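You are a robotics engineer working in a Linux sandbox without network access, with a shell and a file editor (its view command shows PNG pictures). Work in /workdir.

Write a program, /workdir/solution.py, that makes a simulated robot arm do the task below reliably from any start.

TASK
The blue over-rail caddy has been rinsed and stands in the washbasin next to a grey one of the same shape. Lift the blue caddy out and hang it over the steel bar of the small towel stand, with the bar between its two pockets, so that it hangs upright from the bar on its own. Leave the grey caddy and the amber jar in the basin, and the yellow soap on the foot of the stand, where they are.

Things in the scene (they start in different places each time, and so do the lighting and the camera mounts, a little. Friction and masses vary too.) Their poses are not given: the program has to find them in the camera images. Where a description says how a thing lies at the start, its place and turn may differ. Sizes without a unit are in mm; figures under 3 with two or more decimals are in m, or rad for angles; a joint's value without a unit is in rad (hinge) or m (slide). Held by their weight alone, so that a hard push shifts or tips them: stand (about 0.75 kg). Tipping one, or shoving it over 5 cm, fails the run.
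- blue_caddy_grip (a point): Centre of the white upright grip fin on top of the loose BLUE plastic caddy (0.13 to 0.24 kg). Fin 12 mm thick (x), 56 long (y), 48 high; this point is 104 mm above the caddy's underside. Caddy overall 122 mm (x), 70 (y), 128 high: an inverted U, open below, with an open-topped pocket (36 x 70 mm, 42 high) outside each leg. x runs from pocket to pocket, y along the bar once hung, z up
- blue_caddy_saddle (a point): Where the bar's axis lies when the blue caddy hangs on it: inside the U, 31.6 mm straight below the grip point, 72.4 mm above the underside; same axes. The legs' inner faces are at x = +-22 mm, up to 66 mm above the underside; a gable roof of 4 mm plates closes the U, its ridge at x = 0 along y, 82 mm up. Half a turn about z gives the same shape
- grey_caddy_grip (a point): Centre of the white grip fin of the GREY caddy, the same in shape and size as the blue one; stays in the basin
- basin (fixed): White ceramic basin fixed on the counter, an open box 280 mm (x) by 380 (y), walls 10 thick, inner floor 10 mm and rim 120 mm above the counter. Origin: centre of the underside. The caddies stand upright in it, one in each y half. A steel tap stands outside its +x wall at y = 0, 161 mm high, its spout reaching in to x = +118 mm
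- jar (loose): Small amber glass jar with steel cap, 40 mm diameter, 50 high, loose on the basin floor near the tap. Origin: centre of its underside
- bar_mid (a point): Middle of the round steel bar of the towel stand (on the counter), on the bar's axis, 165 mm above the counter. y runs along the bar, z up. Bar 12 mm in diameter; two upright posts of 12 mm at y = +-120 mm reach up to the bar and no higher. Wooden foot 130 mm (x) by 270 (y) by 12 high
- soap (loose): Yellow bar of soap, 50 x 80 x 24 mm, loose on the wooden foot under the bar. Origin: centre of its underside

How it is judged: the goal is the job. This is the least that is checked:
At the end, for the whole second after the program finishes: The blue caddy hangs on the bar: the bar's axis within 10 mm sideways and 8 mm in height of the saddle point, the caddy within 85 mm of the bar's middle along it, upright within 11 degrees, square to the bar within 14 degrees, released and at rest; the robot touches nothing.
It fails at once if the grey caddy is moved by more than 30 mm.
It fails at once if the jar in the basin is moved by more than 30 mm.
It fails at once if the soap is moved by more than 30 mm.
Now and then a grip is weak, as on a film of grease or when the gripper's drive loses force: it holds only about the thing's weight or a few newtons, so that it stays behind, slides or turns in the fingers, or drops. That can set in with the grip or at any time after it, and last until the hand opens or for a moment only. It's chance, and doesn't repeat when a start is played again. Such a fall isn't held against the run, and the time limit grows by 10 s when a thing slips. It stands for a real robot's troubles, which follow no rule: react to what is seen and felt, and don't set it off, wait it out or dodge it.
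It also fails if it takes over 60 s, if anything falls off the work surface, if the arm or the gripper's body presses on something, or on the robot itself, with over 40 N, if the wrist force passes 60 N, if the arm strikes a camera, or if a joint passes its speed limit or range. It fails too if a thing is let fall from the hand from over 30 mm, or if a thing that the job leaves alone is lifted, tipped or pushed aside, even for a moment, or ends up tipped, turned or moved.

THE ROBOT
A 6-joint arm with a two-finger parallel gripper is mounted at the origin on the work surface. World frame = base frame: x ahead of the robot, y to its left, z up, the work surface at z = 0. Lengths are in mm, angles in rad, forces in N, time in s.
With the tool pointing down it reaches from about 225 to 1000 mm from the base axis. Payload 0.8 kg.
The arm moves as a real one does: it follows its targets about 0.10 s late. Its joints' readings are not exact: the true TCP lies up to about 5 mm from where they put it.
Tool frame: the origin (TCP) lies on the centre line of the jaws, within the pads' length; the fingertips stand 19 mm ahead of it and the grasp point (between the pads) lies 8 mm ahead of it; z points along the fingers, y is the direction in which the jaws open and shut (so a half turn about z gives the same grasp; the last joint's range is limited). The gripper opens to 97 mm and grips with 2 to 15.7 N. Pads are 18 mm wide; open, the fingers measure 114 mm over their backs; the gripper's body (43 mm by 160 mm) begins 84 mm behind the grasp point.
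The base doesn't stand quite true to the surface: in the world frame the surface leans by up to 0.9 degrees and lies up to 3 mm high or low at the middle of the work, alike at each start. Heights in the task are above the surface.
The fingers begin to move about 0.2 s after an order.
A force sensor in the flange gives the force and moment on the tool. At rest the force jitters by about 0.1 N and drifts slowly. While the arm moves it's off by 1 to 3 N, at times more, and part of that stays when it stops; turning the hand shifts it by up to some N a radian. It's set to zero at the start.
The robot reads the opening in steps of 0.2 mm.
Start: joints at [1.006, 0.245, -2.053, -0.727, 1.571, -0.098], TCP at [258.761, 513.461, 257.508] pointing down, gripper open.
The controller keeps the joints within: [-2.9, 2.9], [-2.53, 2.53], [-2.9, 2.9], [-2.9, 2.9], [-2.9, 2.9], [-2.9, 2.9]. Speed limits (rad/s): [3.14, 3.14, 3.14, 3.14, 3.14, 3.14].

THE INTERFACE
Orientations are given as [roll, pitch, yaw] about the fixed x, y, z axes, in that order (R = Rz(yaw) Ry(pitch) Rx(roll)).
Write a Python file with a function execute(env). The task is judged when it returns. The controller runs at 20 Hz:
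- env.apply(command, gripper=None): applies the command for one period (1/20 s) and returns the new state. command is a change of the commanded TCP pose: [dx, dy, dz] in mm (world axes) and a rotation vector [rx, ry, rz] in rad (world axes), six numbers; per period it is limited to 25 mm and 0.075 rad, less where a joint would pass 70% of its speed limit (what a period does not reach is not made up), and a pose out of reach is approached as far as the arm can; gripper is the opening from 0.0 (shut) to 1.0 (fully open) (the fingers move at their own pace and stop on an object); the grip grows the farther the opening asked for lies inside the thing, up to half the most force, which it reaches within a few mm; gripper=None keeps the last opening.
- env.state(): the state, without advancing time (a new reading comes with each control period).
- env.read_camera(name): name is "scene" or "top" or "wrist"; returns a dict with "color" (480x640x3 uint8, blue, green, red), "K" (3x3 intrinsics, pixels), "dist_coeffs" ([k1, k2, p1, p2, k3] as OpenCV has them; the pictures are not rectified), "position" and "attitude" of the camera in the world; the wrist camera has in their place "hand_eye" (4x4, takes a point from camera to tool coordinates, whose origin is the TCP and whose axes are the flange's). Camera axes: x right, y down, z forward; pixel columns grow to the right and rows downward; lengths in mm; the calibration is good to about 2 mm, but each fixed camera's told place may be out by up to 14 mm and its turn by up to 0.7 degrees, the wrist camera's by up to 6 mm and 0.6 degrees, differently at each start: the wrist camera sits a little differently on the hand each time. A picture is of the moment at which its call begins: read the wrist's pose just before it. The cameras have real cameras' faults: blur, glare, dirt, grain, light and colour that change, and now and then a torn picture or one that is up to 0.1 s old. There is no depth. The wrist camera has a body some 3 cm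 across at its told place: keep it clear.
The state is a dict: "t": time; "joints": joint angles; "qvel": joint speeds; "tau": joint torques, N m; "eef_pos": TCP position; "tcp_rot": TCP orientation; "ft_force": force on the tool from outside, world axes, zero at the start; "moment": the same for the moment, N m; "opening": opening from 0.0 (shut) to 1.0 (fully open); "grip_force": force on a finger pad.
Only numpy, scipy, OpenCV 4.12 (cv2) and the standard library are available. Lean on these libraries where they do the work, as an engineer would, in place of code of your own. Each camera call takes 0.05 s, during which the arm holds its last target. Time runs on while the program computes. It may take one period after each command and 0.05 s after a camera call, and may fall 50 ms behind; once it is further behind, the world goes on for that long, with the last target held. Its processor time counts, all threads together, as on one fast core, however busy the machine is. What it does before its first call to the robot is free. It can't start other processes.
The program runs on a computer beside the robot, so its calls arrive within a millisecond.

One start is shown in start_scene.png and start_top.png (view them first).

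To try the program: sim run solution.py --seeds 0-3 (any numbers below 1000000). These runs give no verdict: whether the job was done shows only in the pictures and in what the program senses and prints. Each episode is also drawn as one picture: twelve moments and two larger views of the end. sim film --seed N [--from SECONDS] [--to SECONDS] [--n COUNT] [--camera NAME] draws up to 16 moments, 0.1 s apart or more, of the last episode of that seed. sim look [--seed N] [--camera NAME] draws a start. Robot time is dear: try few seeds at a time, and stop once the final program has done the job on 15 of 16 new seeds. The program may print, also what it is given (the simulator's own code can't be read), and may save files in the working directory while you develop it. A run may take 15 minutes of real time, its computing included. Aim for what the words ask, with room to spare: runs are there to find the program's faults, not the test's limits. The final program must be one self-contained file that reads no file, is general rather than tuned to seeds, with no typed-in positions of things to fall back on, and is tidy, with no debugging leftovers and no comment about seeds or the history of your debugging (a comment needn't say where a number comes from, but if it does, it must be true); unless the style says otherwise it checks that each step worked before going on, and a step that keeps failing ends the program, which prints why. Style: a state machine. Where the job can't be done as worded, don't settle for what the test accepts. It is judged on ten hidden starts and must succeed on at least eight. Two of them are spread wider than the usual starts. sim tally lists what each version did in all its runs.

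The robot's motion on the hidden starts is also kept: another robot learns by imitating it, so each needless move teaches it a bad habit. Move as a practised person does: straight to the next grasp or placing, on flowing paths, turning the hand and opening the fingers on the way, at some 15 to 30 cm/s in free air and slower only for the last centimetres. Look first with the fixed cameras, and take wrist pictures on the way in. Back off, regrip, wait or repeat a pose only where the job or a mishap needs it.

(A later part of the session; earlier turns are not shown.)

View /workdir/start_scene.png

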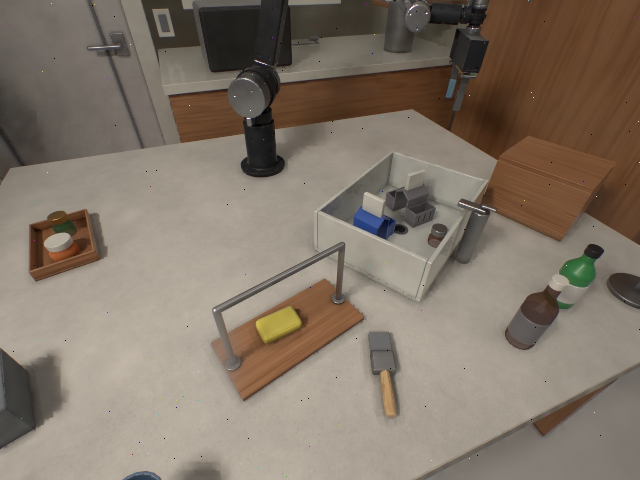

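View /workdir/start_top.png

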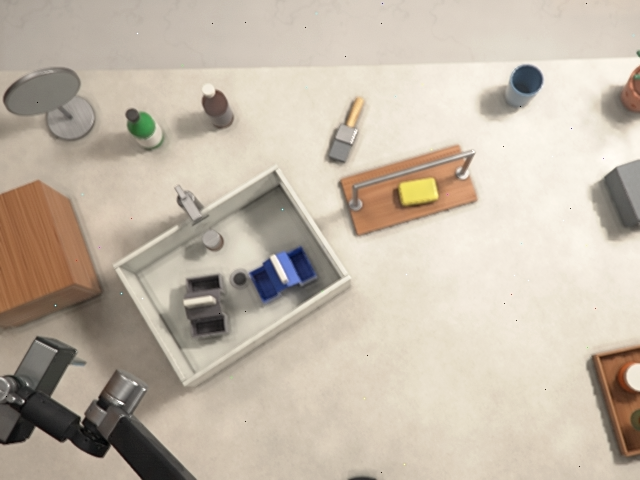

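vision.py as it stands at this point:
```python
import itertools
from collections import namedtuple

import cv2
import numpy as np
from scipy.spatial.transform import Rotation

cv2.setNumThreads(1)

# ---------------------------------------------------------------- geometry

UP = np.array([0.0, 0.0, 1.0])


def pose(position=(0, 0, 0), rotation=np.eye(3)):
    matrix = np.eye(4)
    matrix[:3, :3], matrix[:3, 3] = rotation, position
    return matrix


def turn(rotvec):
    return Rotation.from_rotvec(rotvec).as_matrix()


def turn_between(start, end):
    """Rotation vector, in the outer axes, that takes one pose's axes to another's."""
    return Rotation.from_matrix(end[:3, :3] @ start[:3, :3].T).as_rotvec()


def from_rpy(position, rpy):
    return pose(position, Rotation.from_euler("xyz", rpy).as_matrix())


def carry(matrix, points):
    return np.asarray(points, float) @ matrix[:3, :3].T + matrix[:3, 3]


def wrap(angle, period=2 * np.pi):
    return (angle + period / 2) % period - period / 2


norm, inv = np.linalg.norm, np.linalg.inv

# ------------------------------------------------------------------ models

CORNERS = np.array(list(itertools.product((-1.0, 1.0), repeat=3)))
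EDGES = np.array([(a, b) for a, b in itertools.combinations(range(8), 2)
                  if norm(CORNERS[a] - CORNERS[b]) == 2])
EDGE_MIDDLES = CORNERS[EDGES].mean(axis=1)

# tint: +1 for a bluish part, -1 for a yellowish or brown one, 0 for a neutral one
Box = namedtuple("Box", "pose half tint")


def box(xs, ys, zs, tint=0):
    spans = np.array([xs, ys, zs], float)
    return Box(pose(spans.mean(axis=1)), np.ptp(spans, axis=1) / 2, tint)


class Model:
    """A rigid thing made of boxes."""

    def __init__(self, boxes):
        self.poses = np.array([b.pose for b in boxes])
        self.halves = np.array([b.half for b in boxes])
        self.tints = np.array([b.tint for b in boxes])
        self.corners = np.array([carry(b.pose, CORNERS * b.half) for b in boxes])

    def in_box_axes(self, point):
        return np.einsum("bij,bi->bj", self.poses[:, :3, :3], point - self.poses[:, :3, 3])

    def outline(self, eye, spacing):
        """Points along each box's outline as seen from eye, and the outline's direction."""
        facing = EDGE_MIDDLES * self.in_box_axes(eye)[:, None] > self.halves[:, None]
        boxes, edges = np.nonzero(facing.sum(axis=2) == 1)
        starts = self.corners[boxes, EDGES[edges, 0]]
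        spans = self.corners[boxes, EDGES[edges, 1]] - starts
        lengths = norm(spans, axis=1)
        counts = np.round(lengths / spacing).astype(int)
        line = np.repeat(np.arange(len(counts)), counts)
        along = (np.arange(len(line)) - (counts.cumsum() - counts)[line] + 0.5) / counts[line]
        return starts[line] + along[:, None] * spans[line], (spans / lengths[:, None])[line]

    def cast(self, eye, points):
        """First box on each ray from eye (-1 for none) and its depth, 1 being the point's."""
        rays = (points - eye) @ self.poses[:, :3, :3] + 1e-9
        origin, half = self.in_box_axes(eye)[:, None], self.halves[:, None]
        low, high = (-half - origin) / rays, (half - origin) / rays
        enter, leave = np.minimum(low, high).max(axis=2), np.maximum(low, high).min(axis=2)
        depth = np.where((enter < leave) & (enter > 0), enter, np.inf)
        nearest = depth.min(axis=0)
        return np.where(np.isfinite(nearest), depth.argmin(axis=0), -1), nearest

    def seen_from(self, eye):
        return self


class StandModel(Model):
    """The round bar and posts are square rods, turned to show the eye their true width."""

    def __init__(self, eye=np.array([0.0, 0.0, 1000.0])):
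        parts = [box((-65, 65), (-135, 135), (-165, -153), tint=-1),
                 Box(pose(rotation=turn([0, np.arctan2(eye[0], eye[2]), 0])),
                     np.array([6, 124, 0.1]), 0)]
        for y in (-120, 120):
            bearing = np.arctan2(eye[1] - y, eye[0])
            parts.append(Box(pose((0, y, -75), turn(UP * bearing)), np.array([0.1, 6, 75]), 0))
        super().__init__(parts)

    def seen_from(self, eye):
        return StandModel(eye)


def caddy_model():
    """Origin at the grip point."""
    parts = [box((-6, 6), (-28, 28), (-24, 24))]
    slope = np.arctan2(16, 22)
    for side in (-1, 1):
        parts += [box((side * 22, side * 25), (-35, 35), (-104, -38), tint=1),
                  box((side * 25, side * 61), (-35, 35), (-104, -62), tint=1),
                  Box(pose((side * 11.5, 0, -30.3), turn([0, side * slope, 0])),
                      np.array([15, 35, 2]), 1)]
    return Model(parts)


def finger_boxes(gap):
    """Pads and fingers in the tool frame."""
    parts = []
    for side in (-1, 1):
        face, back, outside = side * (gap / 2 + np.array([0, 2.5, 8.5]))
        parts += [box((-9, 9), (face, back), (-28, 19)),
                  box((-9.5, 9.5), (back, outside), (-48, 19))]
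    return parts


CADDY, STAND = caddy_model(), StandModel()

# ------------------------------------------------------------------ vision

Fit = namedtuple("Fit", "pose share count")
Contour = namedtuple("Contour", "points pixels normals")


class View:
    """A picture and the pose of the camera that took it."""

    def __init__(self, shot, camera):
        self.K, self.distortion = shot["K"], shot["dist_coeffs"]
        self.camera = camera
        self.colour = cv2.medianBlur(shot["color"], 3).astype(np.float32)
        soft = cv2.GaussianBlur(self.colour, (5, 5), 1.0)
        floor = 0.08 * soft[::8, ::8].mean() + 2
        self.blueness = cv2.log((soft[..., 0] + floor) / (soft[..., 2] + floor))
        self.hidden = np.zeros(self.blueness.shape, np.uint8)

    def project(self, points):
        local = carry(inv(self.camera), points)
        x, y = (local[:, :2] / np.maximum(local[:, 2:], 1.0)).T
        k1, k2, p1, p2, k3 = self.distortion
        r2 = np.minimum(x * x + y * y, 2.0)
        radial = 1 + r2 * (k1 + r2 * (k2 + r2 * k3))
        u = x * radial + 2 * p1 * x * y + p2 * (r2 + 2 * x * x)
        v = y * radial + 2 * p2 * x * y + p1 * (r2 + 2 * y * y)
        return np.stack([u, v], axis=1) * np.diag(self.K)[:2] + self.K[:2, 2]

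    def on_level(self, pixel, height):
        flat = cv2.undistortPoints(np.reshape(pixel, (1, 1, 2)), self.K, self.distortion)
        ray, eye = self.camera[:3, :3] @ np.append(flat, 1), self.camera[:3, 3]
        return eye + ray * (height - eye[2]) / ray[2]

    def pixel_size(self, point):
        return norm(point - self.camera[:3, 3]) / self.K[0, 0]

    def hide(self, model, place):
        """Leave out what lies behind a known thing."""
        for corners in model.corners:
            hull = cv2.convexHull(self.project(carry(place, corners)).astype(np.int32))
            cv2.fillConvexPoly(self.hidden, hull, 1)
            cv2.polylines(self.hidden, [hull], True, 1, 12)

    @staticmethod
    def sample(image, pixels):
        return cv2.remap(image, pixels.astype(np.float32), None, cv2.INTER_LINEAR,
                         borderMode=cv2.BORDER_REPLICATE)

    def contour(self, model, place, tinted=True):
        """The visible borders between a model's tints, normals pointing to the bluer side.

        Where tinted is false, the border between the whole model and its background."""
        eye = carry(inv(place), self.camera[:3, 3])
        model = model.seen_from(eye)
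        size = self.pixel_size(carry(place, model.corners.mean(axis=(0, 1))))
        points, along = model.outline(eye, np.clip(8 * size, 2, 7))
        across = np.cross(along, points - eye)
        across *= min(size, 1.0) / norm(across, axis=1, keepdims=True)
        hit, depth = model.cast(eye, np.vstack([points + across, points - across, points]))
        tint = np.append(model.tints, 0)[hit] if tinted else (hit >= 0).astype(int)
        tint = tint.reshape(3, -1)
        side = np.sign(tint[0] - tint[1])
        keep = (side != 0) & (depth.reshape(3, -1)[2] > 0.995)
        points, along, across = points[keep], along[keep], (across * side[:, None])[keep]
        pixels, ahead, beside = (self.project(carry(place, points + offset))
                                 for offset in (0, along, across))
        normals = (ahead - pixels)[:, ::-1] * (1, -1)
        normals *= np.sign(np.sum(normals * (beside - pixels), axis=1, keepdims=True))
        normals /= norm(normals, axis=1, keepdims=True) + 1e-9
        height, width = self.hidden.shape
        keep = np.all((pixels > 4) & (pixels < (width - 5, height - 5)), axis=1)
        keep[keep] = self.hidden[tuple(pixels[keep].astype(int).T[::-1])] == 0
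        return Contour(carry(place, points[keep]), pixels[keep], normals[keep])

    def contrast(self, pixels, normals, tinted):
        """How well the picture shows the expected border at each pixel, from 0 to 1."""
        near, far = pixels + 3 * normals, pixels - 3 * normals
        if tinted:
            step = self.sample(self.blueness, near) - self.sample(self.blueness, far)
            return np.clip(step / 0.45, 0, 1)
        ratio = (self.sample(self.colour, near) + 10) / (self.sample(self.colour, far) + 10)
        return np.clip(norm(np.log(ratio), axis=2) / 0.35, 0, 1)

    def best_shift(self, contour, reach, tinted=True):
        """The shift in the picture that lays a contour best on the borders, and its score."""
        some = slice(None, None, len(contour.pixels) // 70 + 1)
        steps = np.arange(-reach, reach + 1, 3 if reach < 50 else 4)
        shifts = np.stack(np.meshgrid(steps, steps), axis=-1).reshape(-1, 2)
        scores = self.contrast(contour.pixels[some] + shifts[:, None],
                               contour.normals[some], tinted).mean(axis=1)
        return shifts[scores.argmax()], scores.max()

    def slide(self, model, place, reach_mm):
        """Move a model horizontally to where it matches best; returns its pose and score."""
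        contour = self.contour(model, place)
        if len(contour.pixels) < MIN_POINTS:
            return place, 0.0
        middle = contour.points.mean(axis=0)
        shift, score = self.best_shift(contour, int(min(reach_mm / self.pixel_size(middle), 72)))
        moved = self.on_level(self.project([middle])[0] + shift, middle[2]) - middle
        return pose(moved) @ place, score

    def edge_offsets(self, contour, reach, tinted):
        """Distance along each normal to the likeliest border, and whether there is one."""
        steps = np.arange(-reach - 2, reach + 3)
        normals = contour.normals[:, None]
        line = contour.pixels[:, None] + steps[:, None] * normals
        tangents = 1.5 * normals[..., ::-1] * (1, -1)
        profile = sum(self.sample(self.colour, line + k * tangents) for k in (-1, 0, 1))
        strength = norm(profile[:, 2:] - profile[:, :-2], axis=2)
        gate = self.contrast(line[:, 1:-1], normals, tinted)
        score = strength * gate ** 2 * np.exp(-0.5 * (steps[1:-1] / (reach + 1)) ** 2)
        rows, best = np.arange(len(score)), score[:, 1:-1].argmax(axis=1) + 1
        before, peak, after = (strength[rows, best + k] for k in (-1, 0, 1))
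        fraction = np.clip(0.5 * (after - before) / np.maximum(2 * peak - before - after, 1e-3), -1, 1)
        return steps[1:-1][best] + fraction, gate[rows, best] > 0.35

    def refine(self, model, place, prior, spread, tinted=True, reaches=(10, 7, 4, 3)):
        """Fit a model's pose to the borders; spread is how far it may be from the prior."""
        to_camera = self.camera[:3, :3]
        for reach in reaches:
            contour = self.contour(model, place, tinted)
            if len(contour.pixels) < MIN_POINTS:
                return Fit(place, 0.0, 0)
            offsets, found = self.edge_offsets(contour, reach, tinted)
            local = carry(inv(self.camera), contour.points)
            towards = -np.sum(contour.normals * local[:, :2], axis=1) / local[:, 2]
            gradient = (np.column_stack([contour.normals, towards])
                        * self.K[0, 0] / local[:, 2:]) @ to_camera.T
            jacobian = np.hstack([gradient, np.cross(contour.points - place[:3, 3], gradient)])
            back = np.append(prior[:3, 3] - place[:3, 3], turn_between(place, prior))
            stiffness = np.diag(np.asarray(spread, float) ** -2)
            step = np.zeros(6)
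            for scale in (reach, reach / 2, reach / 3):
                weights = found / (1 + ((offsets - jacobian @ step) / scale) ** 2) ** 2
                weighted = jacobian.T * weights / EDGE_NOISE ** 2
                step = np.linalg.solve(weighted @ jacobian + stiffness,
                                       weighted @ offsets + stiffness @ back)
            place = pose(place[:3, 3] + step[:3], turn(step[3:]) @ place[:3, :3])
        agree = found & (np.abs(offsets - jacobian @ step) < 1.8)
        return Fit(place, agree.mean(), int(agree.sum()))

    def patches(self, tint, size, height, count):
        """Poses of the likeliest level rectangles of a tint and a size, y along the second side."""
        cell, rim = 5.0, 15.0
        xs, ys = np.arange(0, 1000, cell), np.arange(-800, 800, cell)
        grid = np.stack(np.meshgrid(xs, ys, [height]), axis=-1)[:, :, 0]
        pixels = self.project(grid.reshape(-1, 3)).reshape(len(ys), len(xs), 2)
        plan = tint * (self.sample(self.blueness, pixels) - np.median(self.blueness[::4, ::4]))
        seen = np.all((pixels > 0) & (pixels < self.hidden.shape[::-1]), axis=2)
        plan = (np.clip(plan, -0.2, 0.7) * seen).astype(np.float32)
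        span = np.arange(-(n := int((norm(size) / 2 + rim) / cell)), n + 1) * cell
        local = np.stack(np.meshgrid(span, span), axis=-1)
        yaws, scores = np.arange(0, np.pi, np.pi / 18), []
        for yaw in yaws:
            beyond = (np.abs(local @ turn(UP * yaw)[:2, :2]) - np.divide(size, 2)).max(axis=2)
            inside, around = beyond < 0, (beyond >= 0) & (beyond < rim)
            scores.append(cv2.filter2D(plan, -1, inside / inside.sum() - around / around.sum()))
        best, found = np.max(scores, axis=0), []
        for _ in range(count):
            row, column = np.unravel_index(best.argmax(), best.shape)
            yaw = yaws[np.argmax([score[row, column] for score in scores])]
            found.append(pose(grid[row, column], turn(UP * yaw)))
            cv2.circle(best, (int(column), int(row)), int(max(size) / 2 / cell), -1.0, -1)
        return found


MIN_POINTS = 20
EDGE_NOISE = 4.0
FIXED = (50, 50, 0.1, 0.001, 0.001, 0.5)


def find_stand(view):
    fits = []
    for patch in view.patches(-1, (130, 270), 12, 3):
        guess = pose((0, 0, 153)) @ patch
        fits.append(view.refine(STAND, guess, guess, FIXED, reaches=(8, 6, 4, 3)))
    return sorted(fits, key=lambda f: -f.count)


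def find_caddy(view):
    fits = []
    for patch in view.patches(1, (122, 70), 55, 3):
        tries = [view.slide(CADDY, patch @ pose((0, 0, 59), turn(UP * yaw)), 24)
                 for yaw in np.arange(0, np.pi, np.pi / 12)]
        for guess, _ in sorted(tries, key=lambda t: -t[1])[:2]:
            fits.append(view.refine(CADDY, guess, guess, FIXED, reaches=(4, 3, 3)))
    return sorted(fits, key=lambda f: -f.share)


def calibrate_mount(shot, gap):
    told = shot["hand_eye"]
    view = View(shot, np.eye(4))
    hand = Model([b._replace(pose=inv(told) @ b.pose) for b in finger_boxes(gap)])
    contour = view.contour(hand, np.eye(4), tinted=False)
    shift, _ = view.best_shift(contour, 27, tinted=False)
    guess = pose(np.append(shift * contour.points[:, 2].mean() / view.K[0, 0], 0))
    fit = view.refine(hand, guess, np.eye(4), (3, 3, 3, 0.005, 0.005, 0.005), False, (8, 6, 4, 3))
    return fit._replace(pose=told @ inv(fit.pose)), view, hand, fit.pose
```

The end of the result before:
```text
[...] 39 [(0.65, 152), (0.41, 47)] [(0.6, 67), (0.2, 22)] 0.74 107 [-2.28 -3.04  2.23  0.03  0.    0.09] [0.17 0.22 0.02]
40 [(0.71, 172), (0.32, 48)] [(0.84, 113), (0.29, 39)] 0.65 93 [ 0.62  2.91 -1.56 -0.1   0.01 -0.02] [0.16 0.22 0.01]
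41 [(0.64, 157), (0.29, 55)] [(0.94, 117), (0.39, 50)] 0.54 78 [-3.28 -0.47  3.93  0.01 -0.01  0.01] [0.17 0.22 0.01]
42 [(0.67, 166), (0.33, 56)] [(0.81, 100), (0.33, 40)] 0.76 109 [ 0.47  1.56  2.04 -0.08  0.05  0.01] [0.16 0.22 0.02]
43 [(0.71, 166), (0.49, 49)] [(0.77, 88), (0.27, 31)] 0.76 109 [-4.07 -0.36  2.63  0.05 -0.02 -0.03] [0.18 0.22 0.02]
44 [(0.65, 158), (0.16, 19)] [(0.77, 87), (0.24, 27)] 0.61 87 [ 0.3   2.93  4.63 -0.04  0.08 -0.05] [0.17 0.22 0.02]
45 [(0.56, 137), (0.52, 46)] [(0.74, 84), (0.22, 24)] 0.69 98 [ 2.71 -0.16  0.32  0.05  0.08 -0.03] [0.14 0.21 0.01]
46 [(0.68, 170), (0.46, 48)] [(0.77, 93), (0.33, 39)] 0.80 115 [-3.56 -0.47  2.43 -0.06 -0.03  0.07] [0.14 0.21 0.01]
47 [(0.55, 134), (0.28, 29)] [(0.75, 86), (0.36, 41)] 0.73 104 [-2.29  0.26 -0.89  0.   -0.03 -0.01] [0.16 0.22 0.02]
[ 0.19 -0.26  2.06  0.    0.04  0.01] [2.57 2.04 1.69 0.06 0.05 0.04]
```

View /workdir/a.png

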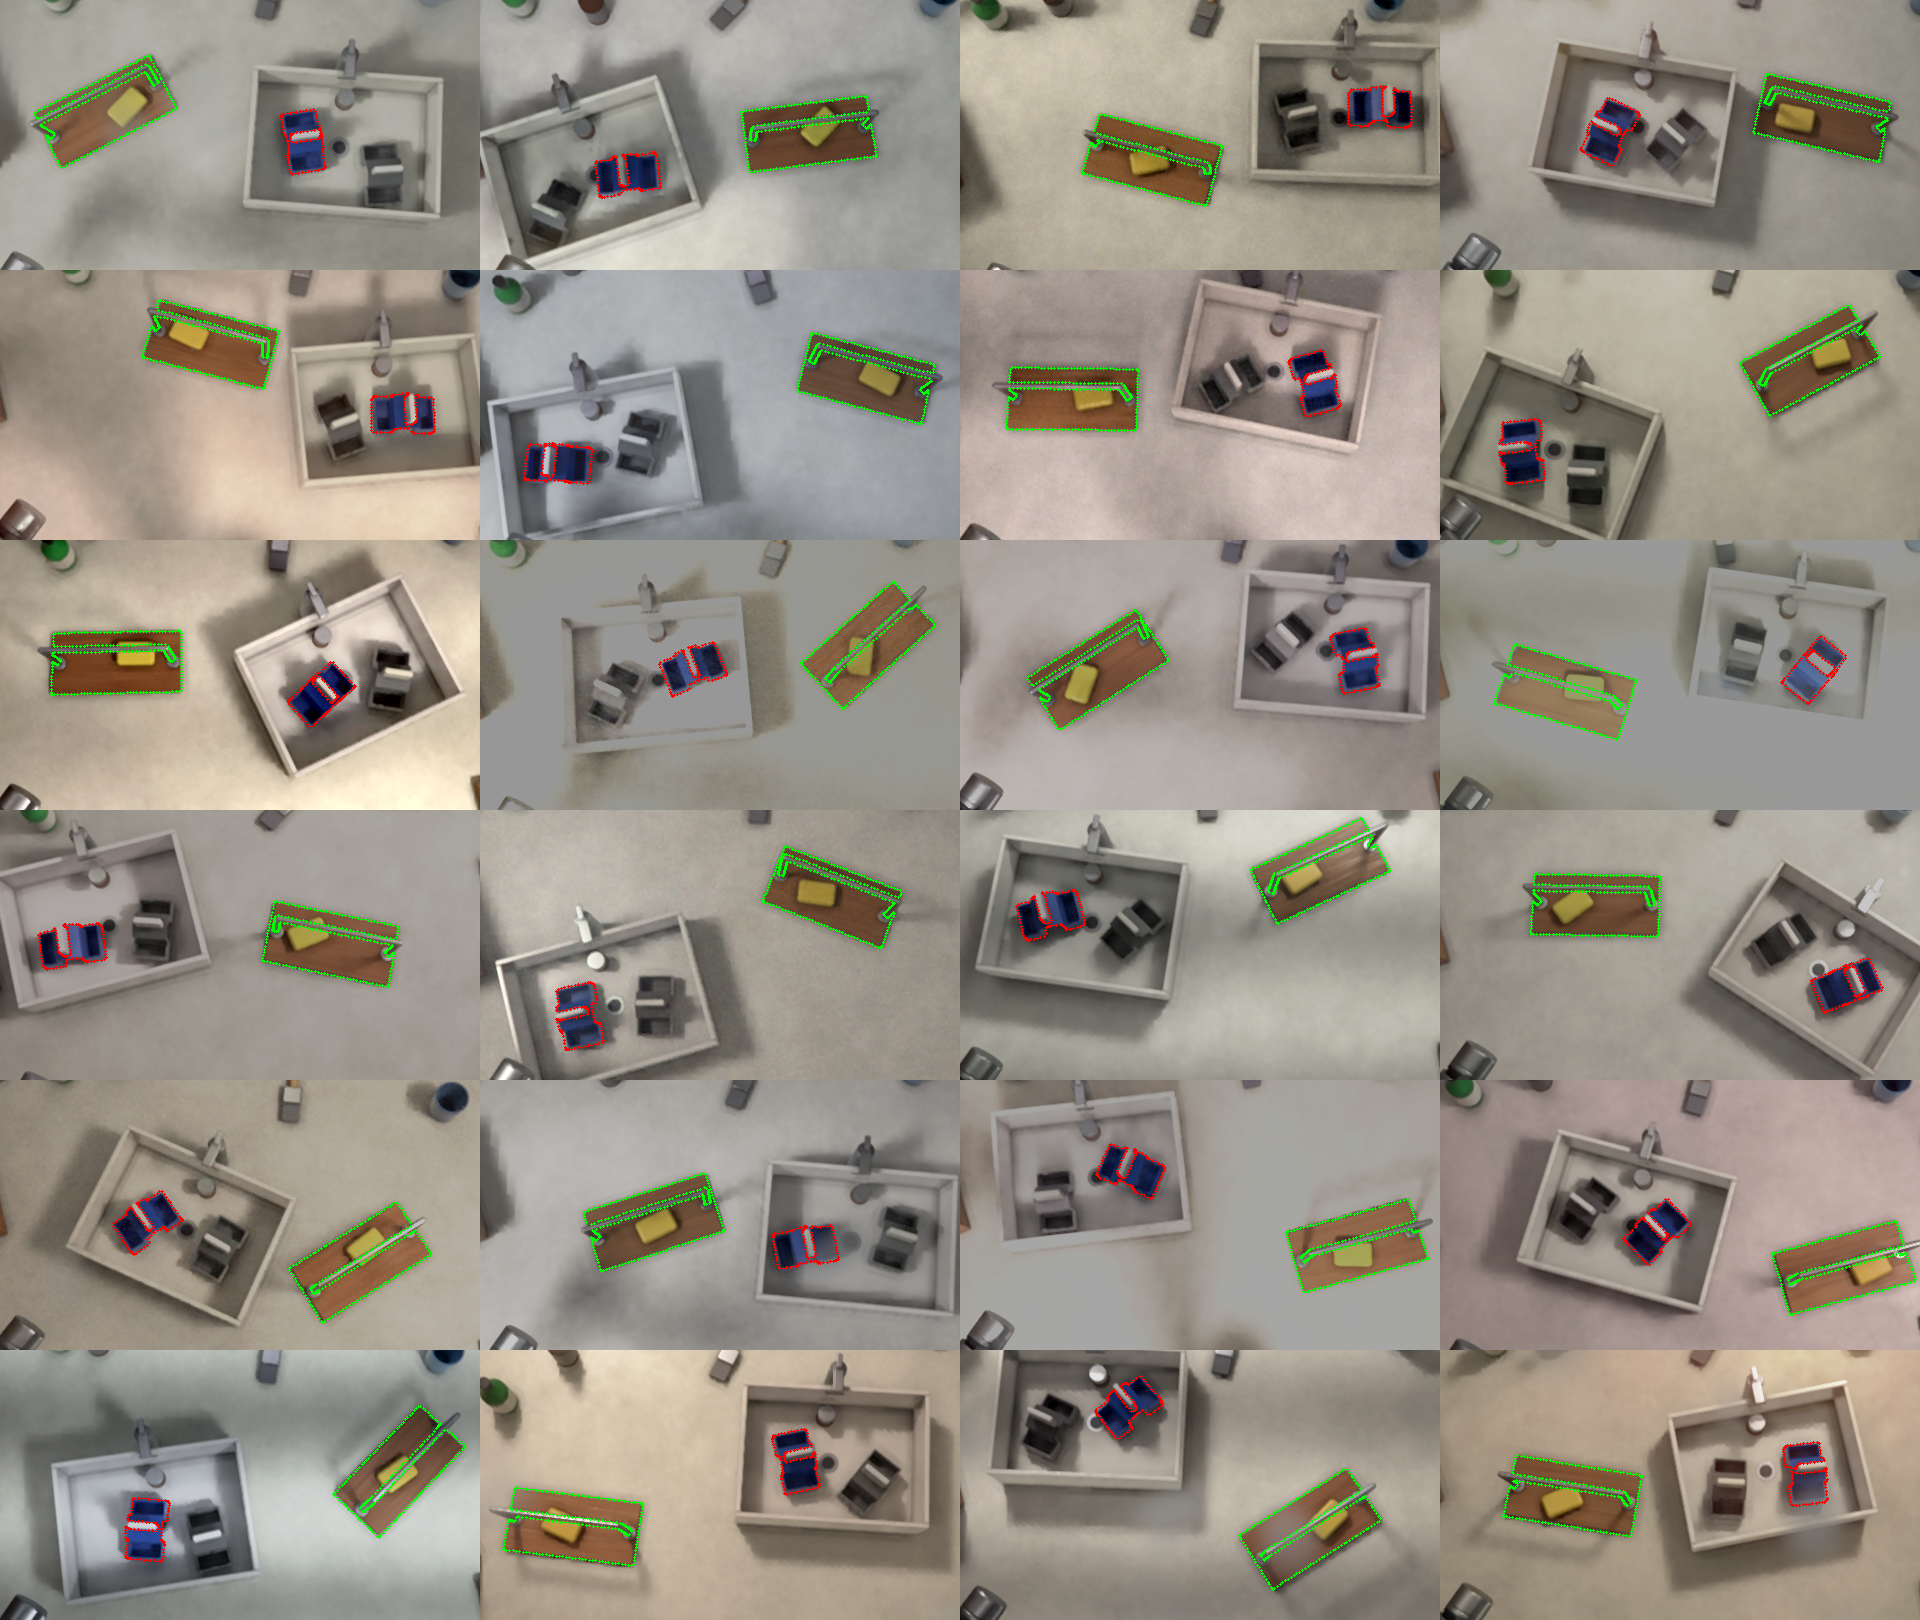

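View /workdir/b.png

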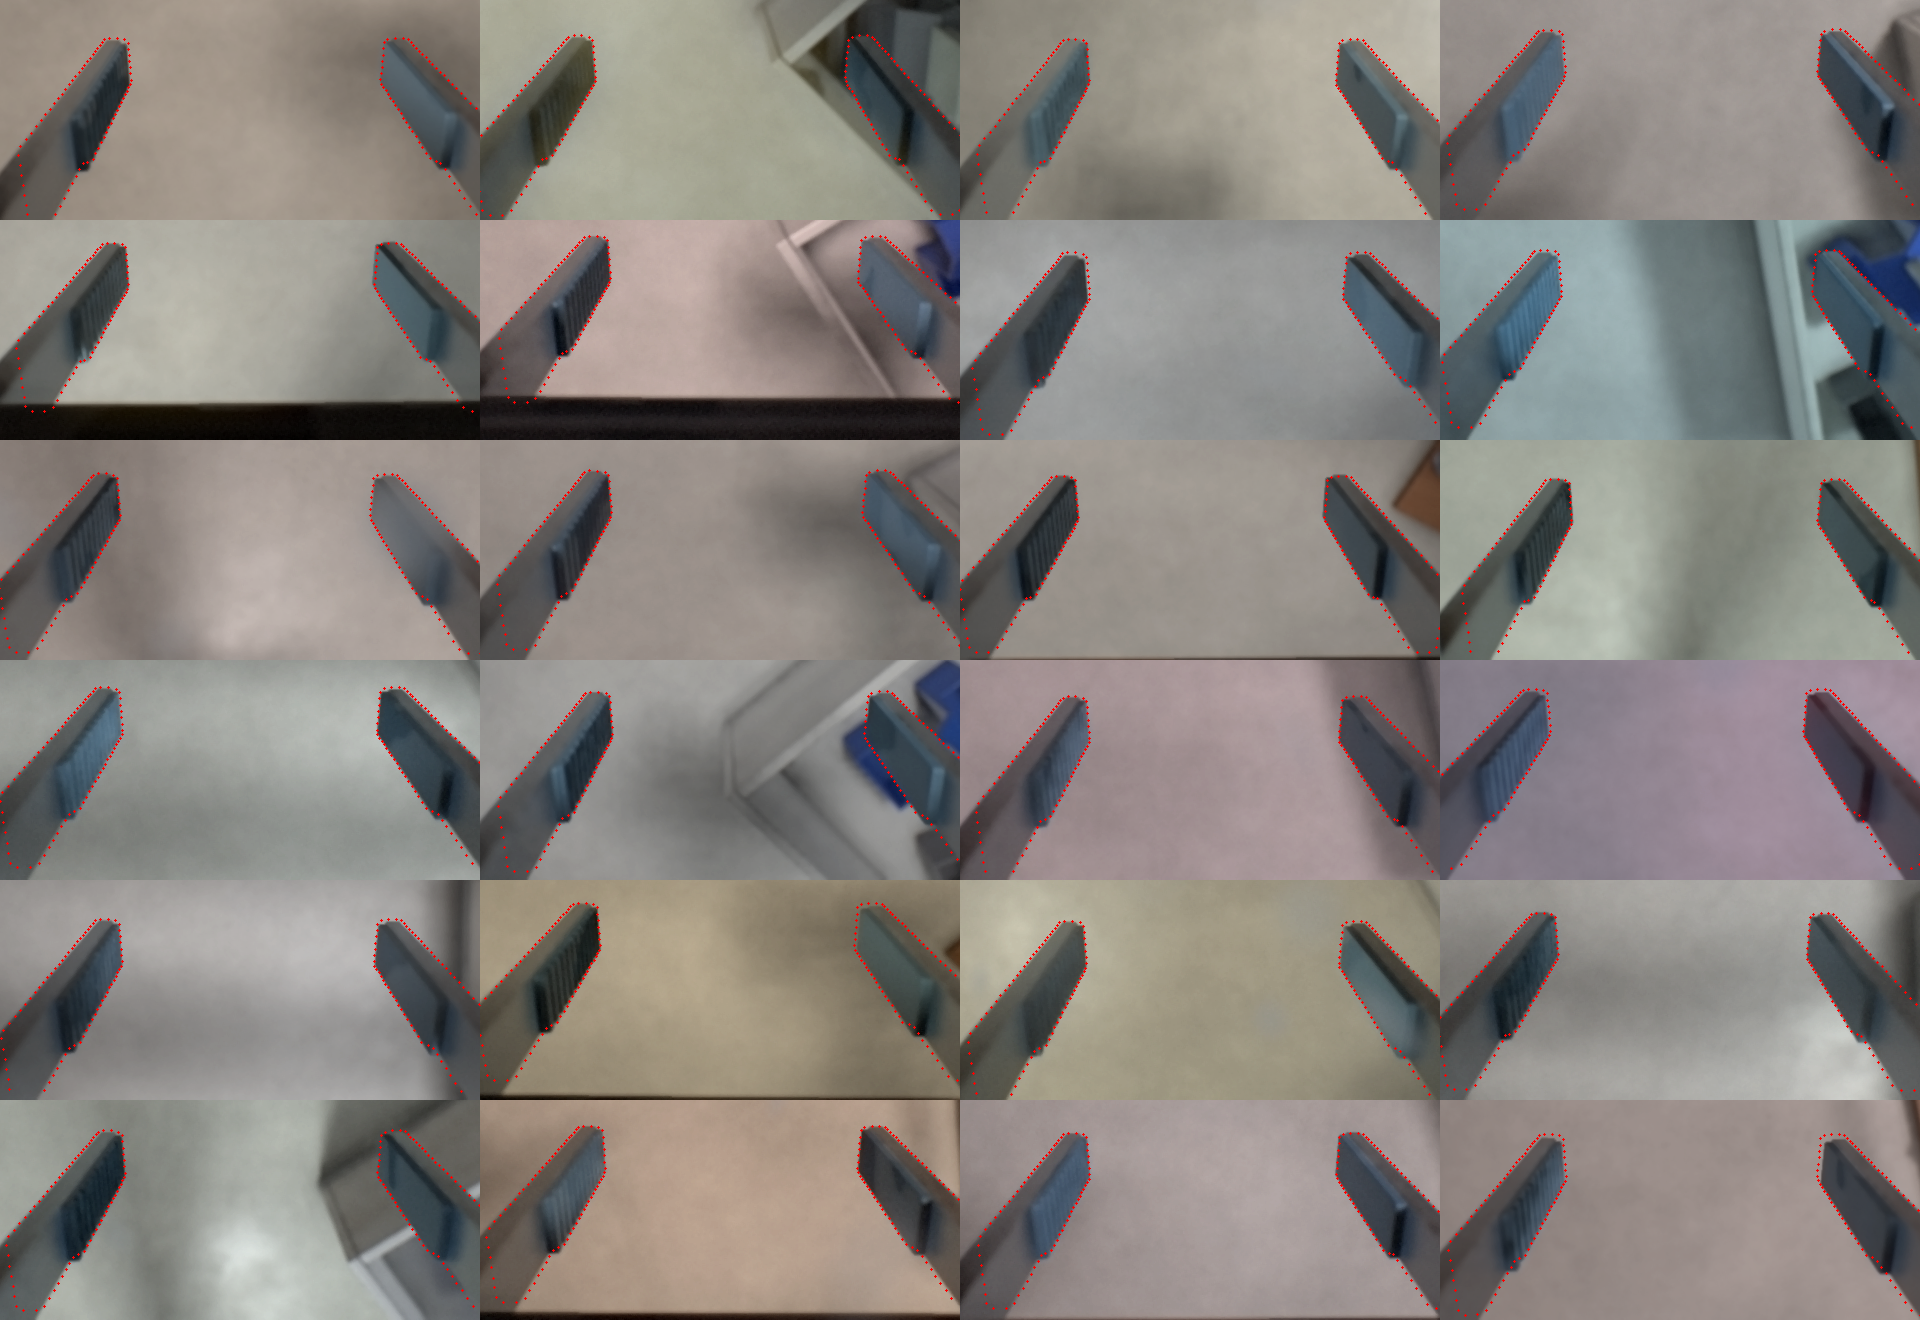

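```bash
cd /workdir; cat > t3.py <<'E'
import vision
from vision import *
import pickle
np.set_printoptions(precision=2,suppress=True,linewidth=200)
d=pickle.load(open('data/start_157788987.pkl','rb'))
W=[dict(d['wrist'],color=cv2.imread(f'looks/wrist_{i}.png')) for i in range(48)]
def ev(p):
    def fb(gap):
        parts=[]
        for side in(-1,1):
            face,back,out=side*(gap/2+np.array([0,2.5,p[0]]))
            parts+=[box((-p[1],p[1]),(face,back),(p[3],p[4])),box((-p[2],p[2]),(back,out),(-70,19))]
        return parts
    vision.finger_boxes=fb
    R=[]
    for w in W:
        f=calibrate_mount(w,97)[0];R.append(np.r_[f.share,f.pose[:3,3]-w['hand_eye'][:3,3]])
    print(p,np.mean(R,0),np.std(R,0),np.min(R,0)[0])
    return np.mean(R,0)[0]
p=[8.5,9,9.5,-30,19];best=ev(p)
for it in range(2):
  for k,s in enumerate([.5,.5,.5,1,.5]):
    for sg in(1,-1):
        while True:
            q=list(p);q[k]+=sg*s;e=ev(q)
            if e>best+.003:best,p=e,q
            else:break
print(p)
E
python3 t3.py | tail -32
```

```text
[8.5, 9, 9.5, -30, 19] [ 0.76  0.07 -0.25  1.83] [0.07 2.59 2.04 1.81] 0.5167785234899329
[9.0, 9, 9.5, -30, 19] [ 0.7   0.47 -0.3   1.87] [0.06 2.59 2.05 2.08] 0.5460526315789473
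[8.0, 9, 9.5, -30, 19] [ 0.8  -0.08 -0.08  1.64] [0.11 2.73 1.99 1.76] 0.352112676056338
[7.5, 9, 9.5, -30, 19] [ 0.78 -0.51 -0.22  1.79] [0.07 2.59 2.03 1.57] 0.6363636363636364
[8.0, 9.5, 9.5, -30, 19] [ 0.78 -0.36 -0.18  1.8 ] [0.08 2.62 2.04 1.72] 0.5902777777777778
[8.0, 8.5, 9.5, -30, 19] [ 0.78  0.07 -0.1   1.68] [0.09 2.68 1.98 1.86] 0.37142857142857144
[8.0, 9, 10.0, -30, 19] [ 0.73  0.09 -0.23  1.94] [0.08 2.58 2.02 1.73] 0.5578231292517006
[8.0, 9, 9.0, -30, 19] [ 0.79 -0.39 -0.26  1.73] [0.05 2.6  2.03 1.77] 0.6870748299319728
[8.0, 9, 9.5, -29, 19] [ 0.79 -0.16 -0.12  1.66] [0.1  2.7  1.98 1.59] 0.35714285714285715
[8.0, 9, 9.5, -31, 19] [ 0.82 -0.18 -0.16  1.7 ] [0.09 2.63 2.04 1.91] 0.5163398692810458
[8.0, 9, 9.5, -32, 19] [ 0.8  -0.15 -0.13  1.49] [0.1  2.7  1.98 1.77] 0.4014084507042254
[8.0, 9, 9.5, -31, 19.5] [ 0.82 -0.19 -0.16  1.91] [0.09 2.62 2.04 2.  ] 0.5096774193548387
[8.0, 9, 9.5, -31, 20.0] [ 0.82 -0.21 -0.16  2.08] [0.09 2.62 2.04 1.91] 0.5096774193548387
[8.0, 9, 9.5, -31, 19.0] [ 0.82 -0.18 -0.16  1.7 ] [0.09 2.63 2.04 1.91] 0.5163398692810458
[8.5, 9, 9.5, -31, 19.5] [ 0.77  0.13 -0.2   1.85] [0.08 2.62 2.05 2.02] 0.5231788079470199
[7.5, 9, 9.5, -31, 19.5] [ 0.79 -0.34 -0.1   1.8 ] [0.11 2.71 2.   1.9 ] 0.39436619718309857
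[8.0, 9.5, 9.5, -31, 19.5] [ 0.77 -0.34 -0.16  1.81] [0.1  2.69 1.99 1.76] 0.3873239436619718
[8.0, 8.5, 9.5, -31, 19.5] [ 0.8   0.02 -0.14  1.93] [0.09 2.61 2.03 2.05] 0.5138888888888888
[8.0, 9, 10.0, -31, 19.5] [ 0.72  0.24 -0.12  1.9 ] [0.09 2.68 2.   1.88] 0.31690140845070425
[8.0, 9, 9.0, -31, 19.5] [ 0.79 -0.14 -0.1   1.68] [0.1  2.69 1.95 2.05] 0.40714285714285714
[8.0, 9, 9.5, -30, 19.5] [ 0.8  -0.09 -0.08  1.87] [0.11 2.73 1.99 1.8 ] 0.3732394366197183
[8.0, 9, 9.5, -32, 19.5] [ 0.8  -0.16 -0.13  1.65] [0.1  2.69 1.99 1.71] 0.3888888888888889
[8.0, 9, 9.5, -31, 20.0] [ 0.82 -0.21 -0.16  2.08] [0.09 2.62 2.04 1.91] 0.5096774193548387
[8.0, 9, 9.5, -31, 19.0] [ 0.82 -0.18 -0.16  1.7 ] [0.09 2.63 2.04 1.91] 0.5163398692810458
[8.0, 9, 9.5, -31, 19.5]
```

```bash
cd /workdir; python3 - <<'E'
s=open('vision.py').read()
s=s.replace("[0, 2.5, 8.5]","[0, 2.5, 8]").replace("(-28, 19)","(-31, 19)").replace("(-48, 19)","(-70, 19)")
s=s[:s.index("MIN_POINTS = 20")]
s=s.replace('''Fit = namedtuple("Fit"''','''MIN_POINTS = 20      # fewer contour points than this say nothing about a pose
EDGE_NOISE = 4.0     # pixels; generous, as neighbouring points err together

# How far a fitted pose may lie from its prior: mm along x, y, z, then rad about them.
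LEVEL = (50, 50, 0.1, 0.001, 0.001, 0.5)
STANDING = (30, 30, 6, 0.012, 0.012, 0.3)
HELD = (15, 2, 15, 0.015, 0.3, 0.015)
MOUNT = (3, 3, 3, 0.005, 0.005, 0.005)
FREE = (20, 20, 20, 0.3, 0.3, 0.3)

Fit = namedtuple("Fit"''')
s=s.rstrip()+'''


def find_stand(view):
    """The best fit of the stand anywhere in a picture."""
    guesses = [pose(UP * (BAR_HEIGHT - 12)) @ patch for patch in view.patches(-1, (130, 270), 12, 3)]
    fits = [view.refine(STAND, guess, guess, LEVEL, reaches=(8, 6, 4, 3)) for guess in guesses]
    return max(fits, key=lambda fit: fit.count)


def find_caddy(view):
    """The best fit of the upright blue caddy anywhere in a picture."""
    fits = []
    for patch in view.patches(1, (122, 70), 55, 3):
        tries = [view.slide(CADDY, patch @ pose((0, 0, 59), turn(UP * yaw)), 24)
                 for yaw in np.arange(0, np.pi, np.pi / 12)]
        for guess, _ in sorted(tries, key=lambda t: -t[1])[:2]:
            fits.append(view.refine(CADDY, guess, guess, LEVEL, reaches=(4, 3, 3)))
    return max(fits, key=lambda fit: fit.share)


def find_mount(shot, gap):
    """The wrist camera's true pose on the hand, from where it sees the fingers."""
    told = shot["hand_eye"]
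    view = View(shot, np.eye(4))
    hand = Model([b._replace(pose=inv(told) @ b.pose) for b in finger_boxes(gap)])
    fits = []
    for depth in (-4, 0):
        contour = view.contour(hand, pose(UP * depth), tinted=False)
        shift, _ = view.best_shift(contour, 27, tinted=False)
        guess = pose(np.append(shift * contour.points[:, 2].mean() / view.K[0, 0], depth))
        fits.append(view.refine(hand, guess, np.eye(4), MOUNT, False, (7, 5, 4, 3)))
    best = max(fits, key=lambda fit: fit.share)
    return best._replace(pose=told @ inv(best.pose))


class Track:
    """A resting thing's pose: a first guess, then the weighted median of the latest sightings."""

    def __init__(self, model, guess, spread):
        self.model, self.guess, self.spread = model, guess, spread
        self.pose = guess
        self.sightings = []

    def update(self, view, speed):
        start = self.pose
        if not self.confirmed:
            start, _ = view.slide(self.model, start, 45)
        fit = view.refine(self.model, start, self.guess, self.spread)
        if fit.share < 0.45 or fit.count < 35:
            return
        change = np.append(fit.pose[:3, 3] - self.guess[:3, 3], turn_between(self.guess, fit.pose))
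        self.sightings.append((change, fit.share / (1 + speed / 40)))
        changes, weights = map(np.array, zip(*self.sightings[-5:]))
        change = np.quantile(changes, 0.5, axis=0, weights=weights, method="inverted_cdf")
        self.pose = pose(self.guess[:3, 3] + change[:3], turn(change[3:]) @ self.guess[:3, :3])

    @property
    def confirmed(self):
        """Whether at least two sightings agree with the estimate."""
        return sum(norm(self.guess[:3, 3] + change[:3] - self.pose[:3, 3]) < 6
                   for change, _ in self.sightings[-5:]) >= 2
'''
s=s.replace("CORNERS = np.array(list","BAR_HEIGHT = 165.0\nCORNERS = np.array(list")
open('vision.py','w').write(s)
E
cat > task1.py <<'E'

PERIOD = 0.05
FULL_GAP = 97.0
OPEN_GAP = 42.0
SADDLE = pose((0, 0, -31.6))
GRASP = pose((0, 0, 8), np.array([[0, 1, 0], [1, 0, 0], [0, 0, -1.0]]))
HALF_TURN = pose(rotation=turn(UP * np.pi))


def pursue(velocity, error, limit, acceleration, dt):
    distance, soft = norm(error), acceleration / 14
    speed = min(limit, np.sqrt(2 * acceleration * distance + soft ** 2) - soft)
    change = error * speed / max(distance, 1e-9) - velocity
    return velocity + change * min(1.0, 1.3 * acceleration * dt / max(norm(change), 1e-9))


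class Arm:
    def __init__(self, env):
        self.env = env
        self.state = env.state()
        self.target = self.tool
        self.clock = self.state["t"]
        self.across, self.rise, self.spin = np.zeros(2), np.zeros(1), np.zeros(3)
        self.opening = 1.0
        self.mount = None
        self.pictured = -1

    @property
    def tool(self):
        return from_rpy(self.state["eef_pos"], self.state["tcp_rot"])

    @property
    def gap(self):
        return self.state["opening"] * FULL_GAP

    @property
    def time(self):
        return self.state["t"]

    def step(self, goal, across=280, rise=220, look=False):
        look = look and self.time - self.pictured > 2.5 * PERIOD
        until = self.env.state()["t"] + PERIOD * (1.5 if look else 1)
        dt = min(until - self.clock, 1.5 * PERIOD) / 3
        self.clock = until
        before = self.target
        for _ in range(3):
            error = goal[:3, 3] - self.target[:3, 3]
            self.across = pursue(self.across, error[:2], across, 500, dt)
            self.rise = pursue(self.rise, error[2:], rise, 600, dt)
            self.spin = pursue(self.spin, turn_between(self.target, goal), across / 290, 2.5, dt)
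            self.target = pose(self.target[:3, 3] + np.append(self.across, self.rise) * dt,
                               turn(self.spin * dt) @ self.target[:3, :3])
        move = self.target[:3, 3] - before[:3, 3]
        move *= min(1, 24.5 / max(norm(move), 1e-9))
        self.target[:3, 3] = before[:3, 3] + move
        self.state = self.env.apply(np.append(move, turn_between(before, self.target)), self.opening)
        LOG['steps'].append((self.state, self.target.copy(), PH[0]))
        if look:
            self.pictured = self.time
            shot = self.env.read_camera("wrist")
            LOG['shots'].append((shot, self.state, PH[0]))
            view = View(shot, self.tool @ self.mount)
            view.hide(Model(finger_boxes(self.gap)), self.tool)
            return view

    def miss(self, goal):
        return norm(goal[:2, 3] - self.target[:2, 3]) + 60 * norm(turn_between(self.target, goal))

    @property
    def speed(self):
        return norm(self.across) + 0.5 * norm(self.rise) + 70 * norm(self.spin)


def raised(place, height):
    return pose(UP * height) @ place


def yaw_of(place):
    return np.arctan2(place[1, 1], place[0, 1]) + np.pi / 2


def last_joint(place):
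    x, y = place[:2, 3]
    return wrap(np.arctan2(y, x) - np.arcsin(56 / np.hypot(x, y)) - yaw_of(place))


LOG = dict(steps=[], shots=[], notes=[])
PH = ['']


def execute(env):
    import pickle
    np.set_printoptions(precision=2, suppress=True, linewidth=200)
    try:
        run(env)
    finally:
        pickle.dump(LOG, open('/workdir/data/log_%d.pkl' % LOG['key'], 'wb'))


def show(p):
    return np.append(p[:3, 3], np.degrees(Rotation.from_matrix(p[:3, :3]).as_euler('xyz')))


def run(env):
    arm = Arm(env)
    top = env.read_camera("top")
    LOG['key'] = int(top['color'].sum()); LOG['top'] = top
    print('key', LOG['key'])
    shot = env.read_camera("wrist")
    view = View(top, from_rpy(top["position"], top["attitude"]))
    c, s, m = find_caddy(view), find_stand(view), find_mount(shot, arm.gap)
    print('top', show(c.pose), c.share, show(s.pose), s.share, m.share)
    arm.mount = LOG['mount'] = m.pose
    best = None
    for a, b in itertools.product((np.eye(4), HALF_TURN), repeat=2):
        g, h = c.pose @ a @ GRASP, s.pose @ b @ GRASP
        t1, t2 = wrap(yaw_of(g) - yaw_of(arm.tool)), wrap(yaw_of(h) - yaw_of(g))
        j = [arm.state['joints'][5], last_joint(g), last_joint(h)]
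        cost = abs(t1) + abs(t2) + 10 * sum(abs(x) > 2.7 for x in j) + 10 * sum(abs(j[i + 1] - j[i]) > 3.2 for i in (0, 1))
        if best is None or cost < best[0]:
            best = cost, c.pose @ a, s.pose @ b, j
    print('cost', best[0], best[3])
    caddy, stand = Track(CADDY, best[1], STANDING), Track(STAND, best[2], STANDING)
    arm.opening = OPEN_GAP / FULL_GAP
    PH[0] = 'reach'
    while arm.time < 12:
        goal = caddy.pose @ GRASP
        miss = arm.miss(goal)
        above = np.interp(miss, [3, 10, 60], [0, 45, 125])
        if not caddy.confirmed:
            above = max(above, 70)
        height = arm.target[2, 3] - goal[2, 3]
        view = arm.step(raised(goal, above), rise=np.interp(height, [20, 80], [80, 150]), look=miss < 110 and height > 15)
        if view:
            caddy.update(view, arm.speed)
            LOG['notes'].append(caddy.pose)
            print('%.2f' % arm.time, show(caddy.pose), caddy.sightings[-1:], '%.0f %.0f' % (miss, height))
        if height < 2 and miss < 2:
            break
    PH[0] = 'grip'
    arm.opening = 0.0
    for _ in range(16):
        arm.step(goal)
    held = inv(arm.tool) @ caddy.pose
    print('held', show(held), arm.gap, arm.state['grip_force'])
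    PH[0] = 'carry'
    held = inv(GRASP)
    foot = arm.target[2, 3]
    while arm.time < 22:
        goal = stand.pose @ inv(SADDLE) @ inv(held)
        goal[:3, :3] = turn(UP * yaw_of(goal)) @ np.diag([1, -1, -1])
        miss = arm.miss(goal)
        above = np.interp(miss, [3, 8, 40], [0, 90, 108])
        if not stand.confirmed:
            above = 108
        height = arm.target[2, 3] - goal[2, 3]
        lifted = arm.target[2, 3] - foot
        across = np.interp(lifted, [120, 170], [0, 280]) if miss > 60 else 280
        view = arm.step(raised(goal, above - 6), across=across, rise=220 if miss > 60 else np.interp(height, [10, 50], [20, 130]),
                        look=(miss < 110 and height > 20) or (miss > 110 and lifted < 150))
        if view:
            tool = arm.tool
            camera, view.camera = view.camera, arm.mount
            fit = view.refine(CADDY, held, inv(GRASP), HELD)
            view.camera = camera
            if fit.share > 0.4:
                held = fit.pose
            if miss < 110:
                view.hide(CADDY, tool @ held)
                stand.update(view, arm.speed)
            LOG['notes'].append((held, stand.pose))
            print('%.2f' % arm.time, show(inv(GRASP) @ inv(held))[:0], show(held @ GRASP), '%.2f' % fit.share, stand.sightings[-1:], '%.0f %.0f' % (miss, height))
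        if miss < 10 and height < 8:
            if PH[0] == 'carry':
                base = arm.state['ft_force'][2]
            PH[0] = 'seat'
            if arm.state['ft_force'][2] - base > 4 or height < -5.5:
                break
    print('seat', height)
    PH[0] = 'release'
    goal = arm.target.copy()
    arm.rise *= 0
    arm.opening = OPEN_GAP / FULL_GAP
    for _ in range(12):
        arm.step(goal)
    PH[0] = 'away'
    for _ in range(14):
        view = arm.step(raised(goal, 60), look=True)
        if view:
            fit = view.refine(CADDY, stand.pose @ inv(SADDLE), stand.pose @ inv(SADDLE), FREE)
            print(show(inv(stand.pose) @ fit.pose @ SADDLE), fit.share)
E
cat vision.py task1.py > v1.py; sim run v1.py --seeds 0-1
```

```text
seed 0: ran (12.11 s, 0.21 s of it while the program computed)
  peaks (forces smoothed over 0.04 s; joint_speed as a share of its limit): {'wrist_N': 7.65, 'joint_speed': 0.45}
  printed:
    key 157788987
    top [ 503.88 -104.16  114.     -0.      0.      7.25] 0.768595041322314 [585.7  312.06 165.    -0.     0.    26.54] 0.6585365853658537 0.8368794326241135
    cost 0.9299917992081279 [np.float64(-0.09841171087922573), np.float64(-2.01023692999769), np.float64(-1.6289473253150502)]
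    2.56 [ 500.05 -110.43  114.64   -0.      0.      6.96] [(array([-3.83, -6.27,  0.64, -0.  ,  0.  , -0.01]), np.float64(0.10338999449157915))] 99 125
    2.76 [ 499.87 -110.51  113.88   -0.02    0.17    8.51] [(array([-4.01, -6.34, -0.12, -0.  ,  0.  ,  0.02]), np.float64(0.10782765336425712))] 54 125
    2.96 [ 499.87 -110.43  113.95   -0.01    0.17    7.99] [(array([-4.82, -6.19, -0.05, -0.  ,  0.  ,  0.01]), np.float64(0.12641001053261408))] 22 109
    3.16 [ 499.06 -110.36  113.88   -0.01    0.21    7.12] [(array([-5.49, -6.2 , -0.15, -0.  ,  0.  , -0.  ]), np.float64(0.18909222422112576))] 5 79
    3.36 [ 498.39 -110.35  113.95   -0.03    0.23    7.49] [(array([-5.5 , -6.15,  0.37, -0.  ,  0.  ,  0.  ]), np.float64(0.28627947068266735))] 1 51
    3.56 [ 498.38 -110.35  114.15   -0.06    0.24    7.49] [(array([-5.53, -6.18,  0.15, -0.  ,  0.01,  0.  ]), np.float64(0.32349832083516056))] 0 30
    held [ -0.3   -0.44   9.08 179.9   -0.05  89.99] 12.0878314001657 7.843760401010513
    4.81 [] [ 1.72 -0.49  0.2   0.07 -3.24  0.1 ] 0.55 [] 451 -82
    5.01 [] [ 2.74 -0.46  0.37  0.11 -5.39 -0.09] 0.69 [] 450 -65
    5.21 [] [ 3.65 -0.49 -0.72  0.04 -5.92 -0.01] 0.61 [] 449 -23
    5.41 [] [ 3.33 -0.41  0.43 -0.07 -5.25  0.01] 0.54 [] 449 22
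    5.61 [] [ 2.73 -0.24  2.26 -0.52 -4.81 -0.24] 0.64 [] 447 63
    6.91 [] [ 3.4  -0.55 -3.27  0.18 -4.72  0.02] 0.61 [(array([-21.29,  20.67,   1.21,   0.  ,  -0.  ,   0.02]), np.float64(0.08994676166906371))] 109 102
    7.11 [] [ 3.55 -0.61 -3.49  0.1  -4.81  0.12] 0.60 [(array([  0.55, -14.05,   1.5 ,  -0.01,   0.01,   0.02]), np.float64(0.11653165770871216))] 74 103
    7.31 [] [ 4.02 -0.63 -3.37  0.14 -5.09  0.12] 0.61 [(array([-5.57, -1.32,  1.75, -0.  ,  0.01,  0.02]), np.float64(0.21489994904755946))] 17 102
    7.51 [] [ 3.35 -0.58 -3.46  0.15 -4.61 -0.  ] 0.66 [(array([-5.86, -1.26,  1.25, -0.  ,  0.01,  0.02]), np.float64(0.5042586399902356))] 4 102
    7.71 [] [ 3.4  -0.61 -3.55  0.15 -4.63  0.01] 0.67 [(array([-5.33, -1.25,  1.98, -0.  ,  0.01,  0.02]), np.float64(0.3080013511168902))] 1 95
    7.91 [] [ 3.36 -0.62 -3.46  0.14 -4.6   0.04] 0.65 [(array([-5.63, -1.48,  1.93, -0.  ,  0.01,  0.02]), np.float64(0.34975857945380423))] 0 70
    8.11 [] [ 3.28 -0.64 -3.46  0.14 -4.46  0.13] 0.66 [(array([-5.46, -1.3 , -0.2 , -0.  ,  0.01,  0.02]), np.float64(0.3364447106558752))] 0 43
    8.31 [] [ 3.18 -0.59 -3.28  0.14 -4.36  0.2 ] 0.65 [(array([-5.39, -1.57,  0.2 , -0.  ,  0.01,  0.02]), np.float64(0.4621714455261489))] 0 25
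    seat -1.5826359218627886
    [ 0.96 -1.24 -0.45  0.57  1.3   0.02] 0.9299363057324841
    [ 0.98 -1.21 -0.5   0.66  1.33  0.03] 0.89375
    [ 0.95 -1.39 -0.81  0.73  1.35 -0.  ] 0.8972602739726028
    [ 0.89 -1.39 -1.18  0.59  1.36  0.01] 0.9022556390977443
    [ 0.88 -1.49 -1.34  0.56  1.34 -0.08] 0.8955223880597015
seed 1: ran (10.71 s, 0.21 s of it while the program computed)
  peaks (forces smoothed over 0.04 s; joint_speed as a share of its limit): {'wrist_N': 9.65, 'joint_speed': 0.56}
  printed:
    key 104719062
    top [429.82 251.45 114.     0.    -0.    96.12] 0.6991150442477876 [ 507.57 -131.79  165.      0.     -0.      5.24] 0.7291666666666666 0.8194444444444444
    cost 2.5527111297529848 [np.float64(-0.09839763201948468), np.float64(0.3098459198549186), np.float64(-2.023290333395384)]
    1.31 [444.96 230.22 114.47   0.05   0.03 -86.8 ] [(array([ 15.14, -21.23,   0.47,   0.  ,  -0.  ,  -0.05]), np.float64(0.07735097545872573))] 109 125
    1.51 [444.48 229.37 112.31   0.05   0.03 -86.52] [(array([ 14.66, -22.07,  -1.69,   0.  ,  -0.  ,  -0.05]), np.float64(0.10772842841763966))] 77 125
    1.71 [444.48 230.19 112.31   0.05   0.03 -86.8 ] [(array([ 13.57, -21.26,  -2.31,  -0.  ,  -0.  ,  -0.05]), np.float64(0.1158784561909395))] 33 122
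    1.91 [443.4  229.93 112.07   0.05  -0.04 -86.64] [(array([ 12.74, -21.52,  -1.93,  -0.  ,  -0.  ,  -0.05]), np.float64(0.16687097090517203))] 10 94
    2.11 [443.37 229.93 112.07   0.04  -0.04 -86.67] [(array([ 13.55, -22.25,  -5.71,  -0.  ,  -0.  ,  -0.05]), np.float64(0.2223492289684879))] 1 65
    2.31 [443.37 229.75 111.06   0.04  -0.04 -86.67] [(array([ 12.66, -21.69,  -2.94,  -0.  ,   0.  ,  -0.05]), np.float64(0.26914533741616203))] 0 40
    2.51 [442.48 229.93 111.69   0.01  -0.04 -86.67] [(array([ 11.22, -21.48,  -0.54,   0.  ,  -0.  ,  -0.05]), np.float64(0.32670042084300677))] 0 22
    held [ -0.56   0.1    9.02 179.83  -0.04  89.98] 12.0878314001657 7.8450340032577515
    3.71 [] [-2.78 -0.2  -0.22 -0.07  1.03  0.  ] 0.59 [] 464 -85
    3.91 [] [-3.2  -0.15 -0.1   0.02  2.11  0.02] 0.45 [] 461 -67
    4.11 [] [-1.41  0.12  1.53 -0.64 -0.34 -0.24] 0.50 [] 461 -25
    4.31 [] [ 0.7   0.58  1.89 -0.54 -3.93 -0.35] 0.54 [] 462 17
    4.51 [] [ 0.93  0.47  1.88 -0.49 -4.27 -0.38] 0.52 [] 463 60
    5.71 [] [ 1.04 -0.15 -2.86  0.08 -4.22 -0.07] 0.65 [(array([ 17.18, -24.55,   4.28,  -0.  ,  -0.  ,   0.01]), np.float64(0.0669334436214744))] 109 102
    5.91 [] [ 1.05 -0.07 -3.27  0.06 -4.2  -0.1 ] 0.66 [(array([ 17.17, -25.5 ,   4.17,  -0.  ,  -0.  ,   0.01]), np.float64(0.06251614760812788))] 79 102
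    6.11 [] [ 0.94 -0.08 -3.22  0.06 -4.19 -0.1 ] 0.64 [(array([ 16.08, -25.96,   1.16,  -0.  ,  -0.  ,   0.01]), np.float64(0.12518578921160728))] 34 102
    6.31 [] [ 0.81 -0.06 -3.28  0.05 -4.17 -0.11] 0.62 [(array([ 15.62, -26.41,   0.92,  -0.  ,   0.  ,   0.01]), np.float64(0.21119711281705497))] 10 94
    6.51 [] [ 0.37 -0.05 -3.19  0.04 -4.   -0.15] 0.64 [(array([ 15.33, -27.19,   2.76,   0.  ,  -0.  ,   0.01]), np.float64(0.24643276542249928))] 1 79
    6.71 [] [ 0.26 -0.06 -3.21  0.05 -3.94 -0.17] 0.63 [(array([ 15.2 , -27.54,   3.57,   0.  ,  -0.  ,   0.01]), np.float64(0.2539276498200476))] 0 52
    6.91 [] [ 0.77  0.15 -3.11  0.13 -4.26 -0.1 ] 0.54 [(array([ 15.12, -27.27,   2.99,  -0.  ,  -0.  ,   0.01]), np.float64(0.3891448442927449))] 0 29
    seat -0.46995733323200284
    [ 1.11 -1.72  1.69  0.03  0.58  0.12] 0.9382716049382716
    [ 1.13 -1.62  1.63 -0.02  0.49  0.13] 0.8407643312101911
    [ 1.32 -1.72  1.5  -0.14  0.53  0.06] 0.916083916083916
    [ 1.4  -1.81  1.21 -0.2   0.54  0.09] 0.9242424242424242
    [ 1.45 -2.    0.84 -0.22  0.55  0.08] 0.8686131386861314
seed 0 drawn, picture: /workdir/pics/film_4_0.png
seed 1 drawn, picture: /workdir/pics/film_4_1.png
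2 run
```

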